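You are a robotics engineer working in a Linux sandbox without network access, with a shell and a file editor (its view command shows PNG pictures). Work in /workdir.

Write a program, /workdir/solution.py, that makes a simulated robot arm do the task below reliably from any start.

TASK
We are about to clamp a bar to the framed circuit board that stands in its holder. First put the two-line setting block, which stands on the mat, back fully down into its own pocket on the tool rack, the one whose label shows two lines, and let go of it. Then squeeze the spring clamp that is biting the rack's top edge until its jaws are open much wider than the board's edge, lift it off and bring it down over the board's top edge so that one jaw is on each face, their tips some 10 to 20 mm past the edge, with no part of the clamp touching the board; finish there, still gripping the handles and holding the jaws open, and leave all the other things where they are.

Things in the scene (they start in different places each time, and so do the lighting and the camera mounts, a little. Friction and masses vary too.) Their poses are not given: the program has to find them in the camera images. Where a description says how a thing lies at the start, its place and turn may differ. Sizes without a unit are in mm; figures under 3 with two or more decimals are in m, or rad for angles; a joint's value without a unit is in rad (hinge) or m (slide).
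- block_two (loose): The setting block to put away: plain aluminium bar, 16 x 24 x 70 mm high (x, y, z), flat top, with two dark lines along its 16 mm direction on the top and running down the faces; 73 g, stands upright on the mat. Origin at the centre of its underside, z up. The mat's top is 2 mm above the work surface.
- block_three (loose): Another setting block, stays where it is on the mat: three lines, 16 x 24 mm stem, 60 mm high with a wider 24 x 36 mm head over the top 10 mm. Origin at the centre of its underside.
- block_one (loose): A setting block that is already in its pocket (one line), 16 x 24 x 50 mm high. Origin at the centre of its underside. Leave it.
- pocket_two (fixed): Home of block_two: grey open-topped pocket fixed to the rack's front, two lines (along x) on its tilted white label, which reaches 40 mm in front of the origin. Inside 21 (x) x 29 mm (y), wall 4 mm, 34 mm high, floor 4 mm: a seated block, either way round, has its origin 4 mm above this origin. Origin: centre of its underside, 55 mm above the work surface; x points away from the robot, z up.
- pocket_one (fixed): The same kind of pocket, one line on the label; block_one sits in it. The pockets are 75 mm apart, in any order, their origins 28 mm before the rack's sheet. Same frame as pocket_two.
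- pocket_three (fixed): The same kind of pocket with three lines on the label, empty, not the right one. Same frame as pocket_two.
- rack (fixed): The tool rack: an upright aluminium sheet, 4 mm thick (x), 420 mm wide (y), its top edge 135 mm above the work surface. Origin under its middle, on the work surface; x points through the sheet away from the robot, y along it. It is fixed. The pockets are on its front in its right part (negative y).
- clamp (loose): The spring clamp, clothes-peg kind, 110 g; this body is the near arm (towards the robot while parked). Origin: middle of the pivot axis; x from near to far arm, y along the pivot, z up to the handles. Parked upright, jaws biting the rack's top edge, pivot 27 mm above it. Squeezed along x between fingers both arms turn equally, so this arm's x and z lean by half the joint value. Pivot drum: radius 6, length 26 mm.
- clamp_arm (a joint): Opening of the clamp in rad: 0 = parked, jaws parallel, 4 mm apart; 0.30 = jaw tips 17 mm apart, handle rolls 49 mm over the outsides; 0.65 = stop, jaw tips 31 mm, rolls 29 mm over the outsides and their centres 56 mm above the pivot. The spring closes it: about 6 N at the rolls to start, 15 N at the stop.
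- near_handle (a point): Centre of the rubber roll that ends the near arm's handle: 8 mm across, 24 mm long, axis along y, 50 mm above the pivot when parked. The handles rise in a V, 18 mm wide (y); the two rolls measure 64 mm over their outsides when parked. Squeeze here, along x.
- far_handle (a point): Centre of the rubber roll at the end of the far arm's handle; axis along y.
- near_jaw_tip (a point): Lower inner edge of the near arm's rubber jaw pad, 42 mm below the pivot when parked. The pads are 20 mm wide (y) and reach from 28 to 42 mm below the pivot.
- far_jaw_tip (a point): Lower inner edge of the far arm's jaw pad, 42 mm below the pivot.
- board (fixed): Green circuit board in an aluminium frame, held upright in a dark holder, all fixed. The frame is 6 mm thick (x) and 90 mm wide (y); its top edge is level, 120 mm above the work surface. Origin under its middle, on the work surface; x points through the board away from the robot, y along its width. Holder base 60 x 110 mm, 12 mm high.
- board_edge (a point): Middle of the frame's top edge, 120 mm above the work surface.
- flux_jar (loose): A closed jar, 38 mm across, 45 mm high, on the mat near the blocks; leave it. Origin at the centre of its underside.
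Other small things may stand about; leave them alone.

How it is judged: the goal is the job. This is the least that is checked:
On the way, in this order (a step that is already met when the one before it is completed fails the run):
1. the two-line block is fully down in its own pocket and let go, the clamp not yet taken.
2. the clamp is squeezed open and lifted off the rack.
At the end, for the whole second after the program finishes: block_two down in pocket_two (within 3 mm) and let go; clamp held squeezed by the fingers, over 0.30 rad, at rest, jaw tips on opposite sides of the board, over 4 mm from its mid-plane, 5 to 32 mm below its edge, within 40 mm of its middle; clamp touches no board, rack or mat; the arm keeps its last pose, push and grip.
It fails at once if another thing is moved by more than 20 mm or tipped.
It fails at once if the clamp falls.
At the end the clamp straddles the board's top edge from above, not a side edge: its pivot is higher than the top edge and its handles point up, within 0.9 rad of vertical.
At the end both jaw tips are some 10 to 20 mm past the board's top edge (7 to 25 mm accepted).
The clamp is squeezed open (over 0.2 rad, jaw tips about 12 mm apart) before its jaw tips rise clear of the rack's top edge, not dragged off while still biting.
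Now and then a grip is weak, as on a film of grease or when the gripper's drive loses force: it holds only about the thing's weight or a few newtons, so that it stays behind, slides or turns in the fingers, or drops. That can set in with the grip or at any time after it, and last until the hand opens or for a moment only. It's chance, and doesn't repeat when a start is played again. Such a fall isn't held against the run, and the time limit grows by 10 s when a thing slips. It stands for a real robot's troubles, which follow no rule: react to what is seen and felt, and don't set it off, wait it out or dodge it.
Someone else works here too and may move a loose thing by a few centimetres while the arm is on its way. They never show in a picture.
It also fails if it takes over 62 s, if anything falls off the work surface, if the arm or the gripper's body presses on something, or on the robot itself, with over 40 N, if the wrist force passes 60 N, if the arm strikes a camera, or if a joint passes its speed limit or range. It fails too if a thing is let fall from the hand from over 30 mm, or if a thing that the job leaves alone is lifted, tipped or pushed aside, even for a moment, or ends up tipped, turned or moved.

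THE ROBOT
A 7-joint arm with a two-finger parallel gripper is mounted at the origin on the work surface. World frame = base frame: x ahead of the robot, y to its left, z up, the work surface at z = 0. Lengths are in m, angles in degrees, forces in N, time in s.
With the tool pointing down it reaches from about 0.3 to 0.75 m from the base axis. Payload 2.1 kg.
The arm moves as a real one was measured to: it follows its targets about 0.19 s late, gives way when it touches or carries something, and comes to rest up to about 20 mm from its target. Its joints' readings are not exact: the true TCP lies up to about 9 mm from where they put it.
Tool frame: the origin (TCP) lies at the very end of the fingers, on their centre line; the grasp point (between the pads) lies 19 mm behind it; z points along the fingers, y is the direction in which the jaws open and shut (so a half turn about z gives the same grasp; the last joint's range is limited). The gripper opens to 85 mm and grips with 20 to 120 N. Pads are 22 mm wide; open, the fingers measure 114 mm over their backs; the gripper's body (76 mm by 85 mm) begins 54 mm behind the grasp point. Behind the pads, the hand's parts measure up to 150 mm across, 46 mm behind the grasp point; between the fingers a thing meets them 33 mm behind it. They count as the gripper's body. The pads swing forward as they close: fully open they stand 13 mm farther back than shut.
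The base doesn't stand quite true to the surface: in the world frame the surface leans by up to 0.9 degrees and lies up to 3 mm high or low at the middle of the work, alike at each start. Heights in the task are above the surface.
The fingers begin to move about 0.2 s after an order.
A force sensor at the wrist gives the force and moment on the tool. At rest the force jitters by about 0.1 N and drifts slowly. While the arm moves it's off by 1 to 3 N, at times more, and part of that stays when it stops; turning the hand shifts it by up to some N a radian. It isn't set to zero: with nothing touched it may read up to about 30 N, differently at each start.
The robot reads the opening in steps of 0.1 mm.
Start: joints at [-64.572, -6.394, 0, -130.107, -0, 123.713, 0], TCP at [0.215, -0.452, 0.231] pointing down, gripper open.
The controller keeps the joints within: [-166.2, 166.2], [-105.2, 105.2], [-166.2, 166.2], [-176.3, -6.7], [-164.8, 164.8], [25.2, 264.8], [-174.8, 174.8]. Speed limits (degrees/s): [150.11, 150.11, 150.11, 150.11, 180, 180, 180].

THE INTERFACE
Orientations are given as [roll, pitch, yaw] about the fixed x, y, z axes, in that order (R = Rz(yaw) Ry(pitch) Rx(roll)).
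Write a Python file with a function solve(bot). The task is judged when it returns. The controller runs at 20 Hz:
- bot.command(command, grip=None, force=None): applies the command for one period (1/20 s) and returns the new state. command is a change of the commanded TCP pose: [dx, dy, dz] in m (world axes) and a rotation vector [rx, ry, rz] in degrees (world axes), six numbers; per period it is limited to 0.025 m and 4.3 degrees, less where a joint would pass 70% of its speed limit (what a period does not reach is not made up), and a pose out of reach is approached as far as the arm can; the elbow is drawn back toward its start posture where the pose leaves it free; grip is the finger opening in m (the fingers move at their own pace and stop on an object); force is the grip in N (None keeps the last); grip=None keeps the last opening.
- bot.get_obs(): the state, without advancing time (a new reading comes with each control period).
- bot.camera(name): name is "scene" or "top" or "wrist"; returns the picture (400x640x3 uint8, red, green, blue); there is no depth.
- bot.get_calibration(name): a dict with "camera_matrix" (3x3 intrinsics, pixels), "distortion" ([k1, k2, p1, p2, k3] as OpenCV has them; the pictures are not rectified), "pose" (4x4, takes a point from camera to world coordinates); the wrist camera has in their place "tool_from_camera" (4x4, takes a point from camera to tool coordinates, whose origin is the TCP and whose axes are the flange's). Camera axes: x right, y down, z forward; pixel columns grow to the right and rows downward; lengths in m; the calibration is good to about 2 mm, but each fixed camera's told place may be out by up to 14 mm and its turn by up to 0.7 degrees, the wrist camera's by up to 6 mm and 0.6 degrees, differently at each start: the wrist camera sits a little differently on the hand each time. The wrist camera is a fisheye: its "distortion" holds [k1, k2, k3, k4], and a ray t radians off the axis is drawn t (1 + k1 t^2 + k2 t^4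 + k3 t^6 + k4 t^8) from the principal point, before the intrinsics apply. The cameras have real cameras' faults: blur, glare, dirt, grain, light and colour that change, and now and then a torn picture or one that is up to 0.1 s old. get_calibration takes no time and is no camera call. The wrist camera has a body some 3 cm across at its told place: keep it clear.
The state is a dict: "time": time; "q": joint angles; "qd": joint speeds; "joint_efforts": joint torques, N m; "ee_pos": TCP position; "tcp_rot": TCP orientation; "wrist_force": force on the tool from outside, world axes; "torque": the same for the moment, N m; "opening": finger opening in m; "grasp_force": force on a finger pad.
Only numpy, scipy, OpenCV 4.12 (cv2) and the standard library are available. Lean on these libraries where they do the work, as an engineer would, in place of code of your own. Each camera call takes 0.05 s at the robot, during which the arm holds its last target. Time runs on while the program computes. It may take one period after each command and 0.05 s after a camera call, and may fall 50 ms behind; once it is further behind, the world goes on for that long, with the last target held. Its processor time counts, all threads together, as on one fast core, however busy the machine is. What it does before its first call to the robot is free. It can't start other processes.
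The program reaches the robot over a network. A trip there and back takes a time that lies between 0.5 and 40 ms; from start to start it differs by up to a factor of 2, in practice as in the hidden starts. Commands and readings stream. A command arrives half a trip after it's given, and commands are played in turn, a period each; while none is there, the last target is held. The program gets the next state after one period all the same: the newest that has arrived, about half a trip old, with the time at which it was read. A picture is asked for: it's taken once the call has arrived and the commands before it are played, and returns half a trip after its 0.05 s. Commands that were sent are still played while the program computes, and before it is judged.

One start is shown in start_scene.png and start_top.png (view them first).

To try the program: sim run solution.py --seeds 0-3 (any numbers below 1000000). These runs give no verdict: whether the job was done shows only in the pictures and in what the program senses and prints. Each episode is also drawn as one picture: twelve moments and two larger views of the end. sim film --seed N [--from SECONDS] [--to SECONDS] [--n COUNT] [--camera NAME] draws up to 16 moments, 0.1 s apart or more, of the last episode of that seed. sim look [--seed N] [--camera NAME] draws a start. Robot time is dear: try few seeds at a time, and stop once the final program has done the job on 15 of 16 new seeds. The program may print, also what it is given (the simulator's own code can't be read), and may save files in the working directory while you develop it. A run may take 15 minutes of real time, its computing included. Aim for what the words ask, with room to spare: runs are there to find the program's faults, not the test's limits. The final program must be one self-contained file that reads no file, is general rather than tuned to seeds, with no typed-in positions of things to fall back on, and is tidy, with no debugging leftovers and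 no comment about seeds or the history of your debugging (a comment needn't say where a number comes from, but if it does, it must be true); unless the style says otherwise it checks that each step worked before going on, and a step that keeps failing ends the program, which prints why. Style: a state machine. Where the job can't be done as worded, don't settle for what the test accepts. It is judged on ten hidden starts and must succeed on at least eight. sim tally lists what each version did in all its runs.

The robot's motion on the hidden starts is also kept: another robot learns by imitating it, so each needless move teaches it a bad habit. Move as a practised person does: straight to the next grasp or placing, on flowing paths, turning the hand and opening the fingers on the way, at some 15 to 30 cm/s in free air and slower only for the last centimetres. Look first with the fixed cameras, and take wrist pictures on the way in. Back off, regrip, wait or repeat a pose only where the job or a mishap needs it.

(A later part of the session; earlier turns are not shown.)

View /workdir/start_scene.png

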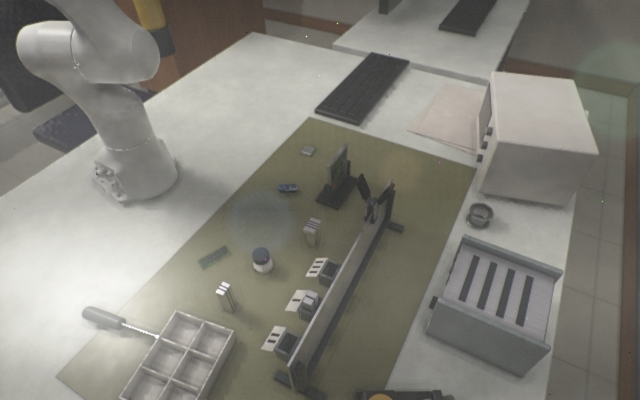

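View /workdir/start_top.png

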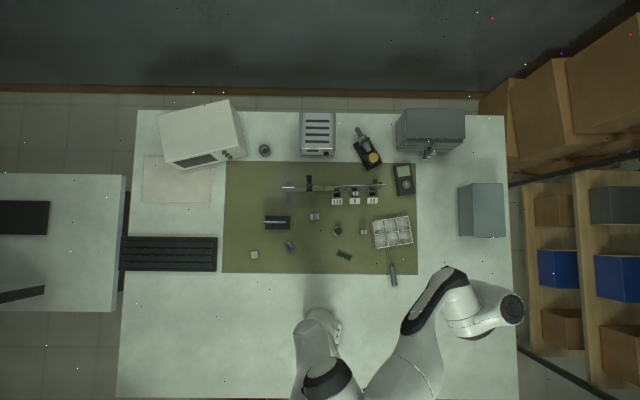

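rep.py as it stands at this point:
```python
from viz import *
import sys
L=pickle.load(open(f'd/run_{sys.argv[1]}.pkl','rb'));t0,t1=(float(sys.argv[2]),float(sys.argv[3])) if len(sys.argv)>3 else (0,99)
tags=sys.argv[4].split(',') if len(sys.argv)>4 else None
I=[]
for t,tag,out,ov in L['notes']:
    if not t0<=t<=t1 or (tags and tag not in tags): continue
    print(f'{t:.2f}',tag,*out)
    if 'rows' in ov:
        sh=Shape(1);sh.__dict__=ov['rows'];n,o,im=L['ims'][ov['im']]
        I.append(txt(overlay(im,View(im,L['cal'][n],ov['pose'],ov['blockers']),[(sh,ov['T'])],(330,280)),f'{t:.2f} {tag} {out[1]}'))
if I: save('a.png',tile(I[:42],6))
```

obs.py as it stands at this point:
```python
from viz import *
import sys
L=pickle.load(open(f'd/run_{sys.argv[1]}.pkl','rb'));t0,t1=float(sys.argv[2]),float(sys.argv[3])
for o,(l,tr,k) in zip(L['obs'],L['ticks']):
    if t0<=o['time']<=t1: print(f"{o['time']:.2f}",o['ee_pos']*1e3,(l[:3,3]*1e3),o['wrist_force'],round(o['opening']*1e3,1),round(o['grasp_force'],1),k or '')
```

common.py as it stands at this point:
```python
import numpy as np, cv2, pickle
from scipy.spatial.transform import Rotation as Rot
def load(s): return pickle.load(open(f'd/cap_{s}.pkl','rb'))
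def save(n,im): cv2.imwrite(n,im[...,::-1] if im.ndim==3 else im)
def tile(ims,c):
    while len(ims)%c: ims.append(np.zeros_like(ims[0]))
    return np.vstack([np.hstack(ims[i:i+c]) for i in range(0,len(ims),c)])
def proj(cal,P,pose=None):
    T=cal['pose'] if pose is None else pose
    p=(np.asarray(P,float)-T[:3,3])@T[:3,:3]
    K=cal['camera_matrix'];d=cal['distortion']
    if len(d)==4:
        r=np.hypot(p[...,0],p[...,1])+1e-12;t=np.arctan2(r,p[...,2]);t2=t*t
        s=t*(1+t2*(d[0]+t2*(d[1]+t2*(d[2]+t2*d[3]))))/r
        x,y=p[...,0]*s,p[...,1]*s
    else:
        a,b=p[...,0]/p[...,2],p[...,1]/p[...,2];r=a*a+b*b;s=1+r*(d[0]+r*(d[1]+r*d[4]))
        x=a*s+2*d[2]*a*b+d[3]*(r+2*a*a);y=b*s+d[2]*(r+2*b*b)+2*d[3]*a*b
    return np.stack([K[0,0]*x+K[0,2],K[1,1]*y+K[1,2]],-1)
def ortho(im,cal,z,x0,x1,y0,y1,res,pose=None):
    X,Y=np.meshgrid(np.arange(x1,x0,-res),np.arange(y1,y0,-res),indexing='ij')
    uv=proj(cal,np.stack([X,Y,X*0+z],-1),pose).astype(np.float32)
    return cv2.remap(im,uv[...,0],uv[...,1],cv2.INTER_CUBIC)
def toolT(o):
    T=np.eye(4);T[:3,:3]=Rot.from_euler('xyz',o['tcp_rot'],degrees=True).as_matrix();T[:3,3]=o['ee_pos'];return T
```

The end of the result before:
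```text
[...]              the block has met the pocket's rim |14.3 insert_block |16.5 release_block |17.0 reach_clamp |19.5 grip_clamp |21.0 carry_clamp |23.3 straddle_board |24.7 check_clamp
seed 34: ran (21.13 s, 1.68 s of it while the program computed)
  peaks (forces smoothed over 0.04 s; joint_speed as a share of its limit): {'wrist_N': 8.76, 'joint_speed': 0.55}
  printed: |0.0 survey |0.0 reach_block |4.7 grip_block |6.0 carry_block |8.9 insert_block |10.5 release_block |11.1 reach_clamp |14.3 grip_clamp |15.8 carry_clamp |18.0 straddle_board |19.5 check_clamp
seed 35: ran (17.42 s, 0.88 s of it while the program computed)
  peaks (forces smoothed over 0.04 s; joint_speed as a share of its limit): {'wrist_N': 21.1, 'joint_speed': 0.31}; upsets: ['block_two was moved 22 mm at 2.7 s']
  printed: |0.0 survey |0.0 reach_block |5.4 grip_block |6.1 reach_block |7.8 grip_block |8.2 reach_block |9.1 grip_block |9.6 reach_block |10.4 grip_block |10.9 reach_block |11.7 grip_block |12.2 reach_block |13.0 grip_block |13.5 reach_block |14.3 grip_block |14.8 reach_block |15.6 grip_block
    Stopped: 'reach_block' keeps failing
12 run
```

```bash
cd /workdir; python3 rep.py 35 0 8.5; python3 obs.py 35 5.4 6.2;  python3 -c "
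from common import *
L=pickle.load(open('d/run_35.pkl','rb'));I=[i for n,o,i in L['ims'] if n=='wrist' and o['time']<8]
save('b.png',tile(I[-9:],3))"; python3 obs.py 25 5.0 7.9 | cut -c1-110; python3 rep.py 25 5 8 inhand;  python3 obs.py 33 12.6 14.1| cut -c1-110; python3 rep.py 33 11.5 17
```

View /workdir/b.png

View /workdir/a.png

```text
0.00 #   0.0 s  survey
0.00 mount [ 4.91 -1.38  2.79 -0.12  0.01 -0.18] 0.9
0.00 survey [557.19 -75.5    0.     0.     0.     6.38] 0.73 [482.05  40.62   1.89   0.03  -0.07  27.37] 0.45 [430. 240.   0.   0.   0.  -8.] 0.51 [544.41  38.79 162.     0.     0.     6.38] 0.48 [-1.98  2.16 -2.01]
0.00 #   0.0 s  reach_block
2.98 block [543.23   0.58   2.28  -0.01  -0.01  26.96] 0.26
3.34 block [484.41  18.67   1.97  -0.16  -0.05  30.96] 0.57
3.34 room 0.0 7.509110635286366 7.509110635286366
3.69 block [485.84  19.17   2.15  -0.13  -0.02  28.5 ] 0.61
3.69 room 0.0 7.048005207186516 7.048005207186516
4.04 block [486.75  20.44   1.22  -0.08  -0.09  28.05] 0.65
4.04 room 0.0 6.241465072942433 6.241465072942433
4.39 block [486.62  20.89   0.56  -0.12  -0.16  28.43] 0.69
4.39 room 0.0 6.224631493824464 6.224631493824464
5.44 block [486.34  20.95   0.55  -0.07  -0.22  28.63] 0.7
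5.44 room 0.0 6.438958920023554 6.438958920023554
5.44 #   5.4 s  grip_block
6.14 #   6.1 s  reach_block
6.75 block [486.5   21.12   0.98  -0.17  -0.19  28.47] 0.65
6.75 room -0.5235987755982988 6.332261324881518 14.160302732902254
7.75 block [486.47  21.1    0.84  -0.17  -0.05  28.23] 0.66
7.75 room -0.5235987755982988 6.364550669699433 13.922577900034485
7.75 #   7.8 s  grip_block
8.25 #   8.2 s  reach_block
5.49 [488.6   20.84  88.21] [486.44  20.92  83.81] [-6.52  0.22  9.79] 43.0 0.0 
5.54 [488.38  20.8   88.11] [486.41  20.92  80.31] [-5.91  0.33  8.48] 43.0 0.0 
5.59 [488.19  20.7   87.69] [486.37  20.92  75.06] [-5.93  0.19  8.98] 43.0 0.0 
5.64 [487.87  20.45  86.77] [486.32  20.92  69.56] [-6.14  0.17  9.7 ] 43.0 0.0 
5.69 [487.47  20.14  85.21] [486.28  20.91  64.06] [-6.75  0.35 10.2 ] 43.0 0.0 
5.74 [486.69  19.82  82.88] [486.25  20.91  59.93] [-8.6  -1.15 11.91] 43.0 0.0 
5.79 [485.64  19.09  80.15] [486.22  20.91  56.84] [-9.23 -0.98 12.31] 43.0 0.0 
5.84 [484.6   18.29  77.43] [486.2   20.91  54.51] [-9.92 -1.33 12.54] 43.0 0.0 
5.89 [483.99  17.57  74.97] [486.19  20.91  52.77] [-9.24 -2.27 12.57] 43.0 0.0 
5.94 [483.79  17.04  72.57] [486.18  20.91  51.47] [-9.91 -1.74 12.8 ] 43.0 0.0 
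5.99 [483.67  16.88  69.9 ] [486.17  20.91  50.49] [-9.52 -1.96 12.61] 43.0 0.0 
6.04 [483.65  17.01  67.01] [486.16  20.91  49.75] [-9.98 -1.88 14.24] 43.0 0.0 
6.09 [484.96  17.35  65.09] [486.16  20.91  49.2 ] [-10.78  -1.9   20.74] 43.0 0.0 
6.14 [487.35  17.58  64.86] [486.16  20.91  65.09] [-8.79 -2.14 16.52] 43.0 0.0 
6.19 [488.98  17.79  64.7 ] [486.16  20.91  66.84] [-8.41 -1.93 13.76] 43.0 0.0 {'grip': 0.043000000000000003, 'force': None}
5.00 [ 386.08 -180.72   48.46] [ 385.1  -180.34   47.74] [ 0.4  -5.17 -0.86] 22.9 59.9 
5.05 [ 386.01 -180.76   48.42] [ 385.12 -180.34   49.47] [ 0.46 -5.09 -0.77] 22.9 59.9 
5.16 [ 385.93 -180.88   48.45] [ 385.14 -180.34   52.96] [ 0.2  -5.17 -0.54] 22.9 59.9 
5.21 [ 385.97 -180.94   48.65] [ 385.15 -180.35   58.19] [ 0.57 -5.2  -0.64] 22.9 59.9 
5.26 [ 385.44 -180.69   49.14] [ 385.17 -180.35   65.18] [ 0.02 -5.13 -0.7 ] 22.9 59.9 
5.31 [ 384.77 -180.32   50.58] [ 385.18 -180.36   73.92] [ 0.14 -5.21 -1.24] 22.9 59.9 
5.36 [ 384.57 -180.23   53.47] [ 385.2  -180.37   84.4 ] [ 0.3  -5.11 -2.19] 22.9 59.9 
5.41 [ 384.88 -180.53   58.06] [ 385.21 -180.39   96.64] [ 0.72 -4.64 -2.03] 22.9 59.9 
5.51 [ 386.19 -181.67   72.65] [ 385.2  -180.4   109.62] [ 0.43 -5.82 -1.43] 22.9 59.9 
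5.56 [ 387.19 -182.33   81.62] [ 385.2  -180.42  121.69] [ 0.69 -6.19 -0.68] 22.9 59.9 
5.61 [ 387.65 -182.65   90.81] [ 386.58 -179.77  132.94] [ 0.64 -5.36 -1.18] 22.9 59.9 
5.66 [ 387.62 -182.69  100.33] [ 389.3  -178.47  143.27] [ 0.16 -5.26 -0.19] 22.9 59.9 
5.71 [ 388.01 -182.31  110.32] [ 393.33 -176.55  152.61] [ 0.19 -5.59 -0.81] 23.8 11.7 
5.76 [ 389.4  -181.55  120.88] [ 396.86 -174.86  160.3 ] [ 0.63 -5.66 -0.4 ] 23.9 7.8 
5.81 [ 391.84 -180.46  131.73] [ 399.85 -173.43  166.34] [-0.35 -6.49 -0.62] 22.6 47.6 
5.86 [ 394.68 -179.04  142.13] [ 402.31 -172.26  170.73] [ 0.17 -4.83  0.33] 22.4 64.9 
5.91 [ 397.45 -177.53  151.59] [ 404.22 -171.35  173.48] [ 0.37 -4.84 -0.15] 22.4 65.0 
5.96 [ 399.86 -175.95  159.73] [ 405.57 -170.7   174.59] [ 0.71 -4.53  0.74] 22.4 65.0 
6.01 [ 401.7  -174.63  166.29] [ 406.35 -170.33  174.08] [ 0.63 -4.82  0.49] 22.4 65.0 
6.06 [ 403.19 -173.8   171.07] [ 406.54 -170.24  171.93] [-0.32 -4.29  0.28] 22.4 65.0 
6.11 [ 405.06 -173.22  173.57] [ 406.14 -170.43  168.17] [ 0.49 -5.01  1.23] 22.4 65.1 
6.16 [ 405.53 -172.2   173.6 ] [ 405.31 -170.83  163.25] [ 0.12 -4.66  0.02] 22.4 65.1 
6.21 [ 405.19 -171.19  172.23] [ 404.48 -171.22  158.34] [ 0.34 -4.69  0.36] 22.4 65.1 
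6.26 [ 404.62 -170.49  169.83] [ 403.65 -171.62  153.42] [ 0.72 -4.75 -0.04] 22.4 65.1 
6.31 [ 404.15 -170.17  166.64] [ 402.83 -172.01  148.51] [ 0.27 -4.9  -0.23] 22.4 65.1 
6.36 [ 403.78 -170.18  162.88] [ 402.   -172.41  143.59] [ 0.94 -4.96 -0.61] 22.4 65.1 
6.41 [ 403.47 -170.45  158.63] [ 401.17 -172.81  138.68] [ 0.66 -5.01 -0.49] 22.4 65.1 
6.46 [ 403.08 -170.92  153.93] [ 400.34 -173.2   133.77] [ 0.69 -5.38  0.02] 22.4 65.1 
6.51 [ 402.58 -171.53  148.94] [ 399.51 -173.6   128.85] [ 0.81 -5.46 -0.14] 22.4 65.1 
6.56 [ 401.88 -172.19  143.67] [ 398.68 -174.    123.94] [ 0.39 -5.17 -0.59] 22.4 65.1 
6.61 [ 401.02 -172.8   138.25] [ 397.85 -174.39  119.02] [ 0.28 -5.58 -0.68] 22.4 65.1 
6.66 [ 400.11 -173.34  132.83] [ 397.02 -174.79  114.11] [ 0.39 -5.68 -0.85] 22.4 65.1 
6.71 [ 399.15 -173.8   127.5 ] [ 396.19 -175.19  109.19] [ 0.47 -5.38 -0.1 ] 22.4 65.1 
6.76 [ 398.21 -174.17  122.27] [ 395.36 -175.58  104.28] [-0.05 -5.15 -0.23] 22.4 65.1 
6.81 [ 397.33 -174.54  117.21] [ 394.53 -175.98   99.36] [ 0.18 -4.93 -0.66] 22.4 65.1 
6.86 [ 396.44 -174.83  112.25] [ 393.71 -176.38   94.45] [ 0.59 -5.17 -0.27] 22.4 65.1 
6.91 [ 395.6  -175.13  107.4 ] [ 392.88 -176.77   89.53] [ 0.08 -5.21 -0.63] 22.4 65.1 
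6.96 [ 394.78 -175.46  102.66] [ 392.05 -177.17   84.62] [ 0.53 -5.15 -0.37] 22.4 65.1 
7.01 [ 393.96 -175.82   97.94] [ 391.22 -177.56   79.7 ] [ 0.34 -5.12 -0.22] 22.4 65.1 
7.06 [ 393.1  -176.18   93.21] [ 390.39 -177.96   74.79] [ 0.25 -5.41 -0.77] 22.4 65.1 
7.11 [ 392.28 -176.58   88.53] [ 389.56 -178.36   69.87] [ 0.44 -5.17 -0.69] 22.4 65.1 
7.16 [ 391.4  -176.98   83.77] [ 388.73 -178.75   64.96] [ 0.91 -5.01 -0.7 ] 22.4 65.1 
7.21 [ 390.53 -177.38   78.98] [ 387.9  -179.15   60.04] [ 1.04 -5.22 -0.16] 22.4 65.1 
7.26 [ 389.64 -177.84   74.17] [ 387.22 -179.47   56.02] [ 0.31 -5.39 -0.23] 22.4 65.1 
7.31 [ 388.76 -178.27   69.36] [ 386.71 -179.72   53.  ] [ 0.61 -4.95 -0.53] 22.4 65.1 
7.36 [ 387.84 -178.57   64.68] [ 386.33 -179.9    50.73] [ 0.11 -5.48 -0.81] 22.4 65.1 
7.41 [ 387.02 -178.79   60.42] [ 386.04 -180.04   49.03] [-0.17 -5.53 -1.09] 22.4 65.1 
7.46 [ 386.39 -178.92   56.68] [ 385.83 -180.14   47.76] [-0.18 -4.87 -0.75] 22.4 65.1 
7.51 [ 386.49 -179.21   53.99] [ 385.67 -180.22   46.81] [-6.56  2.05 37.21] 22.4 70.3 
7.56 [ 387.88 -179.86   54.41] [ 385.67 -180.22   53.99] [-0.25 -4.57  4.07] 22.4 65.6 
7.61 [ 388.15 -179.99   54.37] [ 385.67 -180.22   53.99] [-0.2  -4.74  4.13] 22.4 65.7 {'grip': 0.043000000000
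7.66 [ 388.11 -180.13   54.45] [ 385.67 -180.22   53.99] [ 0.56 -4.87  1.06] 22.4 65.4 
7.71 [ 388.05 -180.33   54.46] [ 385.67 -180.22   53.99] [ 0.56 -4.73  0.92] 22.4 65.4 
7.76 [ 387.98 -180.51   54.47] [ 385.67 -180.22   53.99] [ 0.67 -4.88  1.21] 22.4 65.4 
7.81 [ 387.77 -180.62   54.4 ] [ 385.67 -180.22   53.99] [ 0.36 -4.98  0.64] 28.3 0.0 
7.86 [ 387.62 -180.83   54.36] [ 385.67 -180.22   53.99] [ 0.3  -4.98  0.52] 35.7 0.0 
5.11 inhand [  0.78  -0.05  47.25 179.91   1.09  -0.02] 0.75 0.57
5.46 inhand [  0.83  -0.03  47.24 179.9    1.09  -0.01] 0.72 0.71
12.66 [613.9    7.93 146.55] [612.75   8.13 148.  ] [0.24 0.19 6.05] 22.9 59.8 
12.71 [613.81   7.96 146.98] [612.65   8.21 148.05] [0.03 0.16 6.03] 22.9 59.8 
12.76 [613.95   7.98 147.53] [612.58   8.27 148.09] [-0.    0.22  6.08] 22.9 59.8 
12.81 [614.1    7.98 148.  ] [612.53   8.32 148.12] [0.31 0.27 6.32] 22.9 59.8 
12.86 [614.19   7.96 148.31] [612.49   8.36 148.15] [0.35 0.2  6.32] 22.9 59.8 
12.91 [614.2    7.96 148.46] [612.46   8.38 148.16] [0.4  0.17 6.49] 22.9 59.8 
12.96 [614.11   7.99 148.41] [612.44   8.4  148.18] [0.49 0.07 6.35] 22.9 59.8 
13.01 [613.96   7.96 148.26] [612.42   8.42 148.19] [0.43 0.2  6.25] 22.9 59.8 
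13.06 [613.74   7.92 148.07] [612.41   8.43 148.19] [0.27 0.22 6.26] 22.9 59.8 
13.11 [613.55   7.84 147.88] [612.4    8.43 148.2 ] [0.41 0.08 6.07] 22.9 59.8 
13.16 [613.43   7.8  147.76] [612.39   8.44 148.2 ] [0.55 0.18 6.12] 22.9 59.8 
13.21 [613.37   7.78 147.72] [612.39   8.45 148.21] [0.41 0.05 6.1 ] 22.9 59.8 
13.26 [613.35   7.73 147.71] [612.38   8.45 148.21] [0.46 0.11 6.15] 22.9 59.8 
13.31 [613.36   7.77 147.72] [612.38   8.45 148.21] [0.5  0.21 6.13] 22.9 59.8 
13.36 [613.36   7.79 147.72] [612.38   8.45 148.21] [0.37 0.1  6.17] 22.9 59.8 
13.41 [613.36   7.82 147.73] [612.39   8.42 146.46] [0.52 0.01 6.07] 22.9 59.8 
13.46 [613.33   7.89 147.68] [612.4    8.35 143.46] [0.57 0.15 6.18] 22.9 59.8 
13.51 [612.95   7.85 147.33] [612.41   8.29 140.46] [0.89 0.02 6.49] 22.9 59.8 
13.56 [612.09   7.83 146.38] [612.43   8.23 137.46] [0.21 0.03 5.95] 22.9 59.8 
13.61 [611.3    7.78 145.02] [612.44   8.17 134.47] [ 0.13 -0.29  6.08] 22.9 59.8 
13.66 [610.7    7.78 143.31] [612.45   8.1  131.47] [0.23 0.35 6.25] 22.9 59.8 
13.71 [610.37   7.77 141.3 ] [612.47   8.04 128.47] [0.34 0.19 5.78] 22.9 59.8 
13.76 [610.2    7.73 138.93] [612.48   7.98 125.47] [0.32 0.03 6.14] 22.9 59.8 
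13.81 [610.47   7.71 136.47] [612.49   7.91 122.47] [-1.7  -0.1  22.74] 22.9 62.5 
13.86 [611.28   7.72 135.36] [612.49   7.91 136.47] [0.34 0.36 6.92] 22.9 59.9 
13.96 [610.64   7.71 131.53] [612.49   7.91 138.22] [1.25 0.17 5.22] 22.9 59.9 
14.01 [610.99   7.71 131.53] [612.49   7.91 141.54] [0.04 0.12 5.28] 22.9 59.9 
14.06 [611.49   7.74 132.76] [612.49   7.91 144.03] [-0.05  0.2   5.34] 22.9 59.9 
11.81 inhand [  0.78  -0.02  46.92 179.87   0.64  -0.02] 0.77 0.77
11.81 rack [643.61  20.01   1.69  -1.14  -0.16  -0.48] 0.76
12.06 #  12.1 s  insert_block
12.56 inhand [  1.55  -0.06  47.32 179.85   0.99  -0.02] 0.78 0.62
12.56 rack [643.92  20.27   1.73  -1.21  -0.27  -0.53] 0.78
13.36 pre [ 1.07 -0.59 43.49  0.07 -0.1   0.01]
13.91 inhand [  1.65  -0.04  47.3  179.84   1.03  -0.01] 0.78 0.79
13.91 end [-1.16 -0.43 28.97  0.03 -0.12  0.02] True
13.91 #          the block has met the pocket's rim
14.31 #  14.3 s  insert_block
14.71 inhand [  1.49  -0.04  47.13 179.86   0.93  -0.01] 0.74 0.77
14.71 rack [644.24  20.15   1.82  -1.25  -0.49  -0.52] 0.79
15.46 pre [ 1.01  0.33 44.83 -0.05  0.19  0.06]
16.47 inhand [  1.03  -0.17  47.21 179.94   0.51  -0.01] 0.75 0.57
16.47 end [2.25 0.14 3.26 0.02 0.33 0.02] True
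16.47 #  16.5 s  release_block
```

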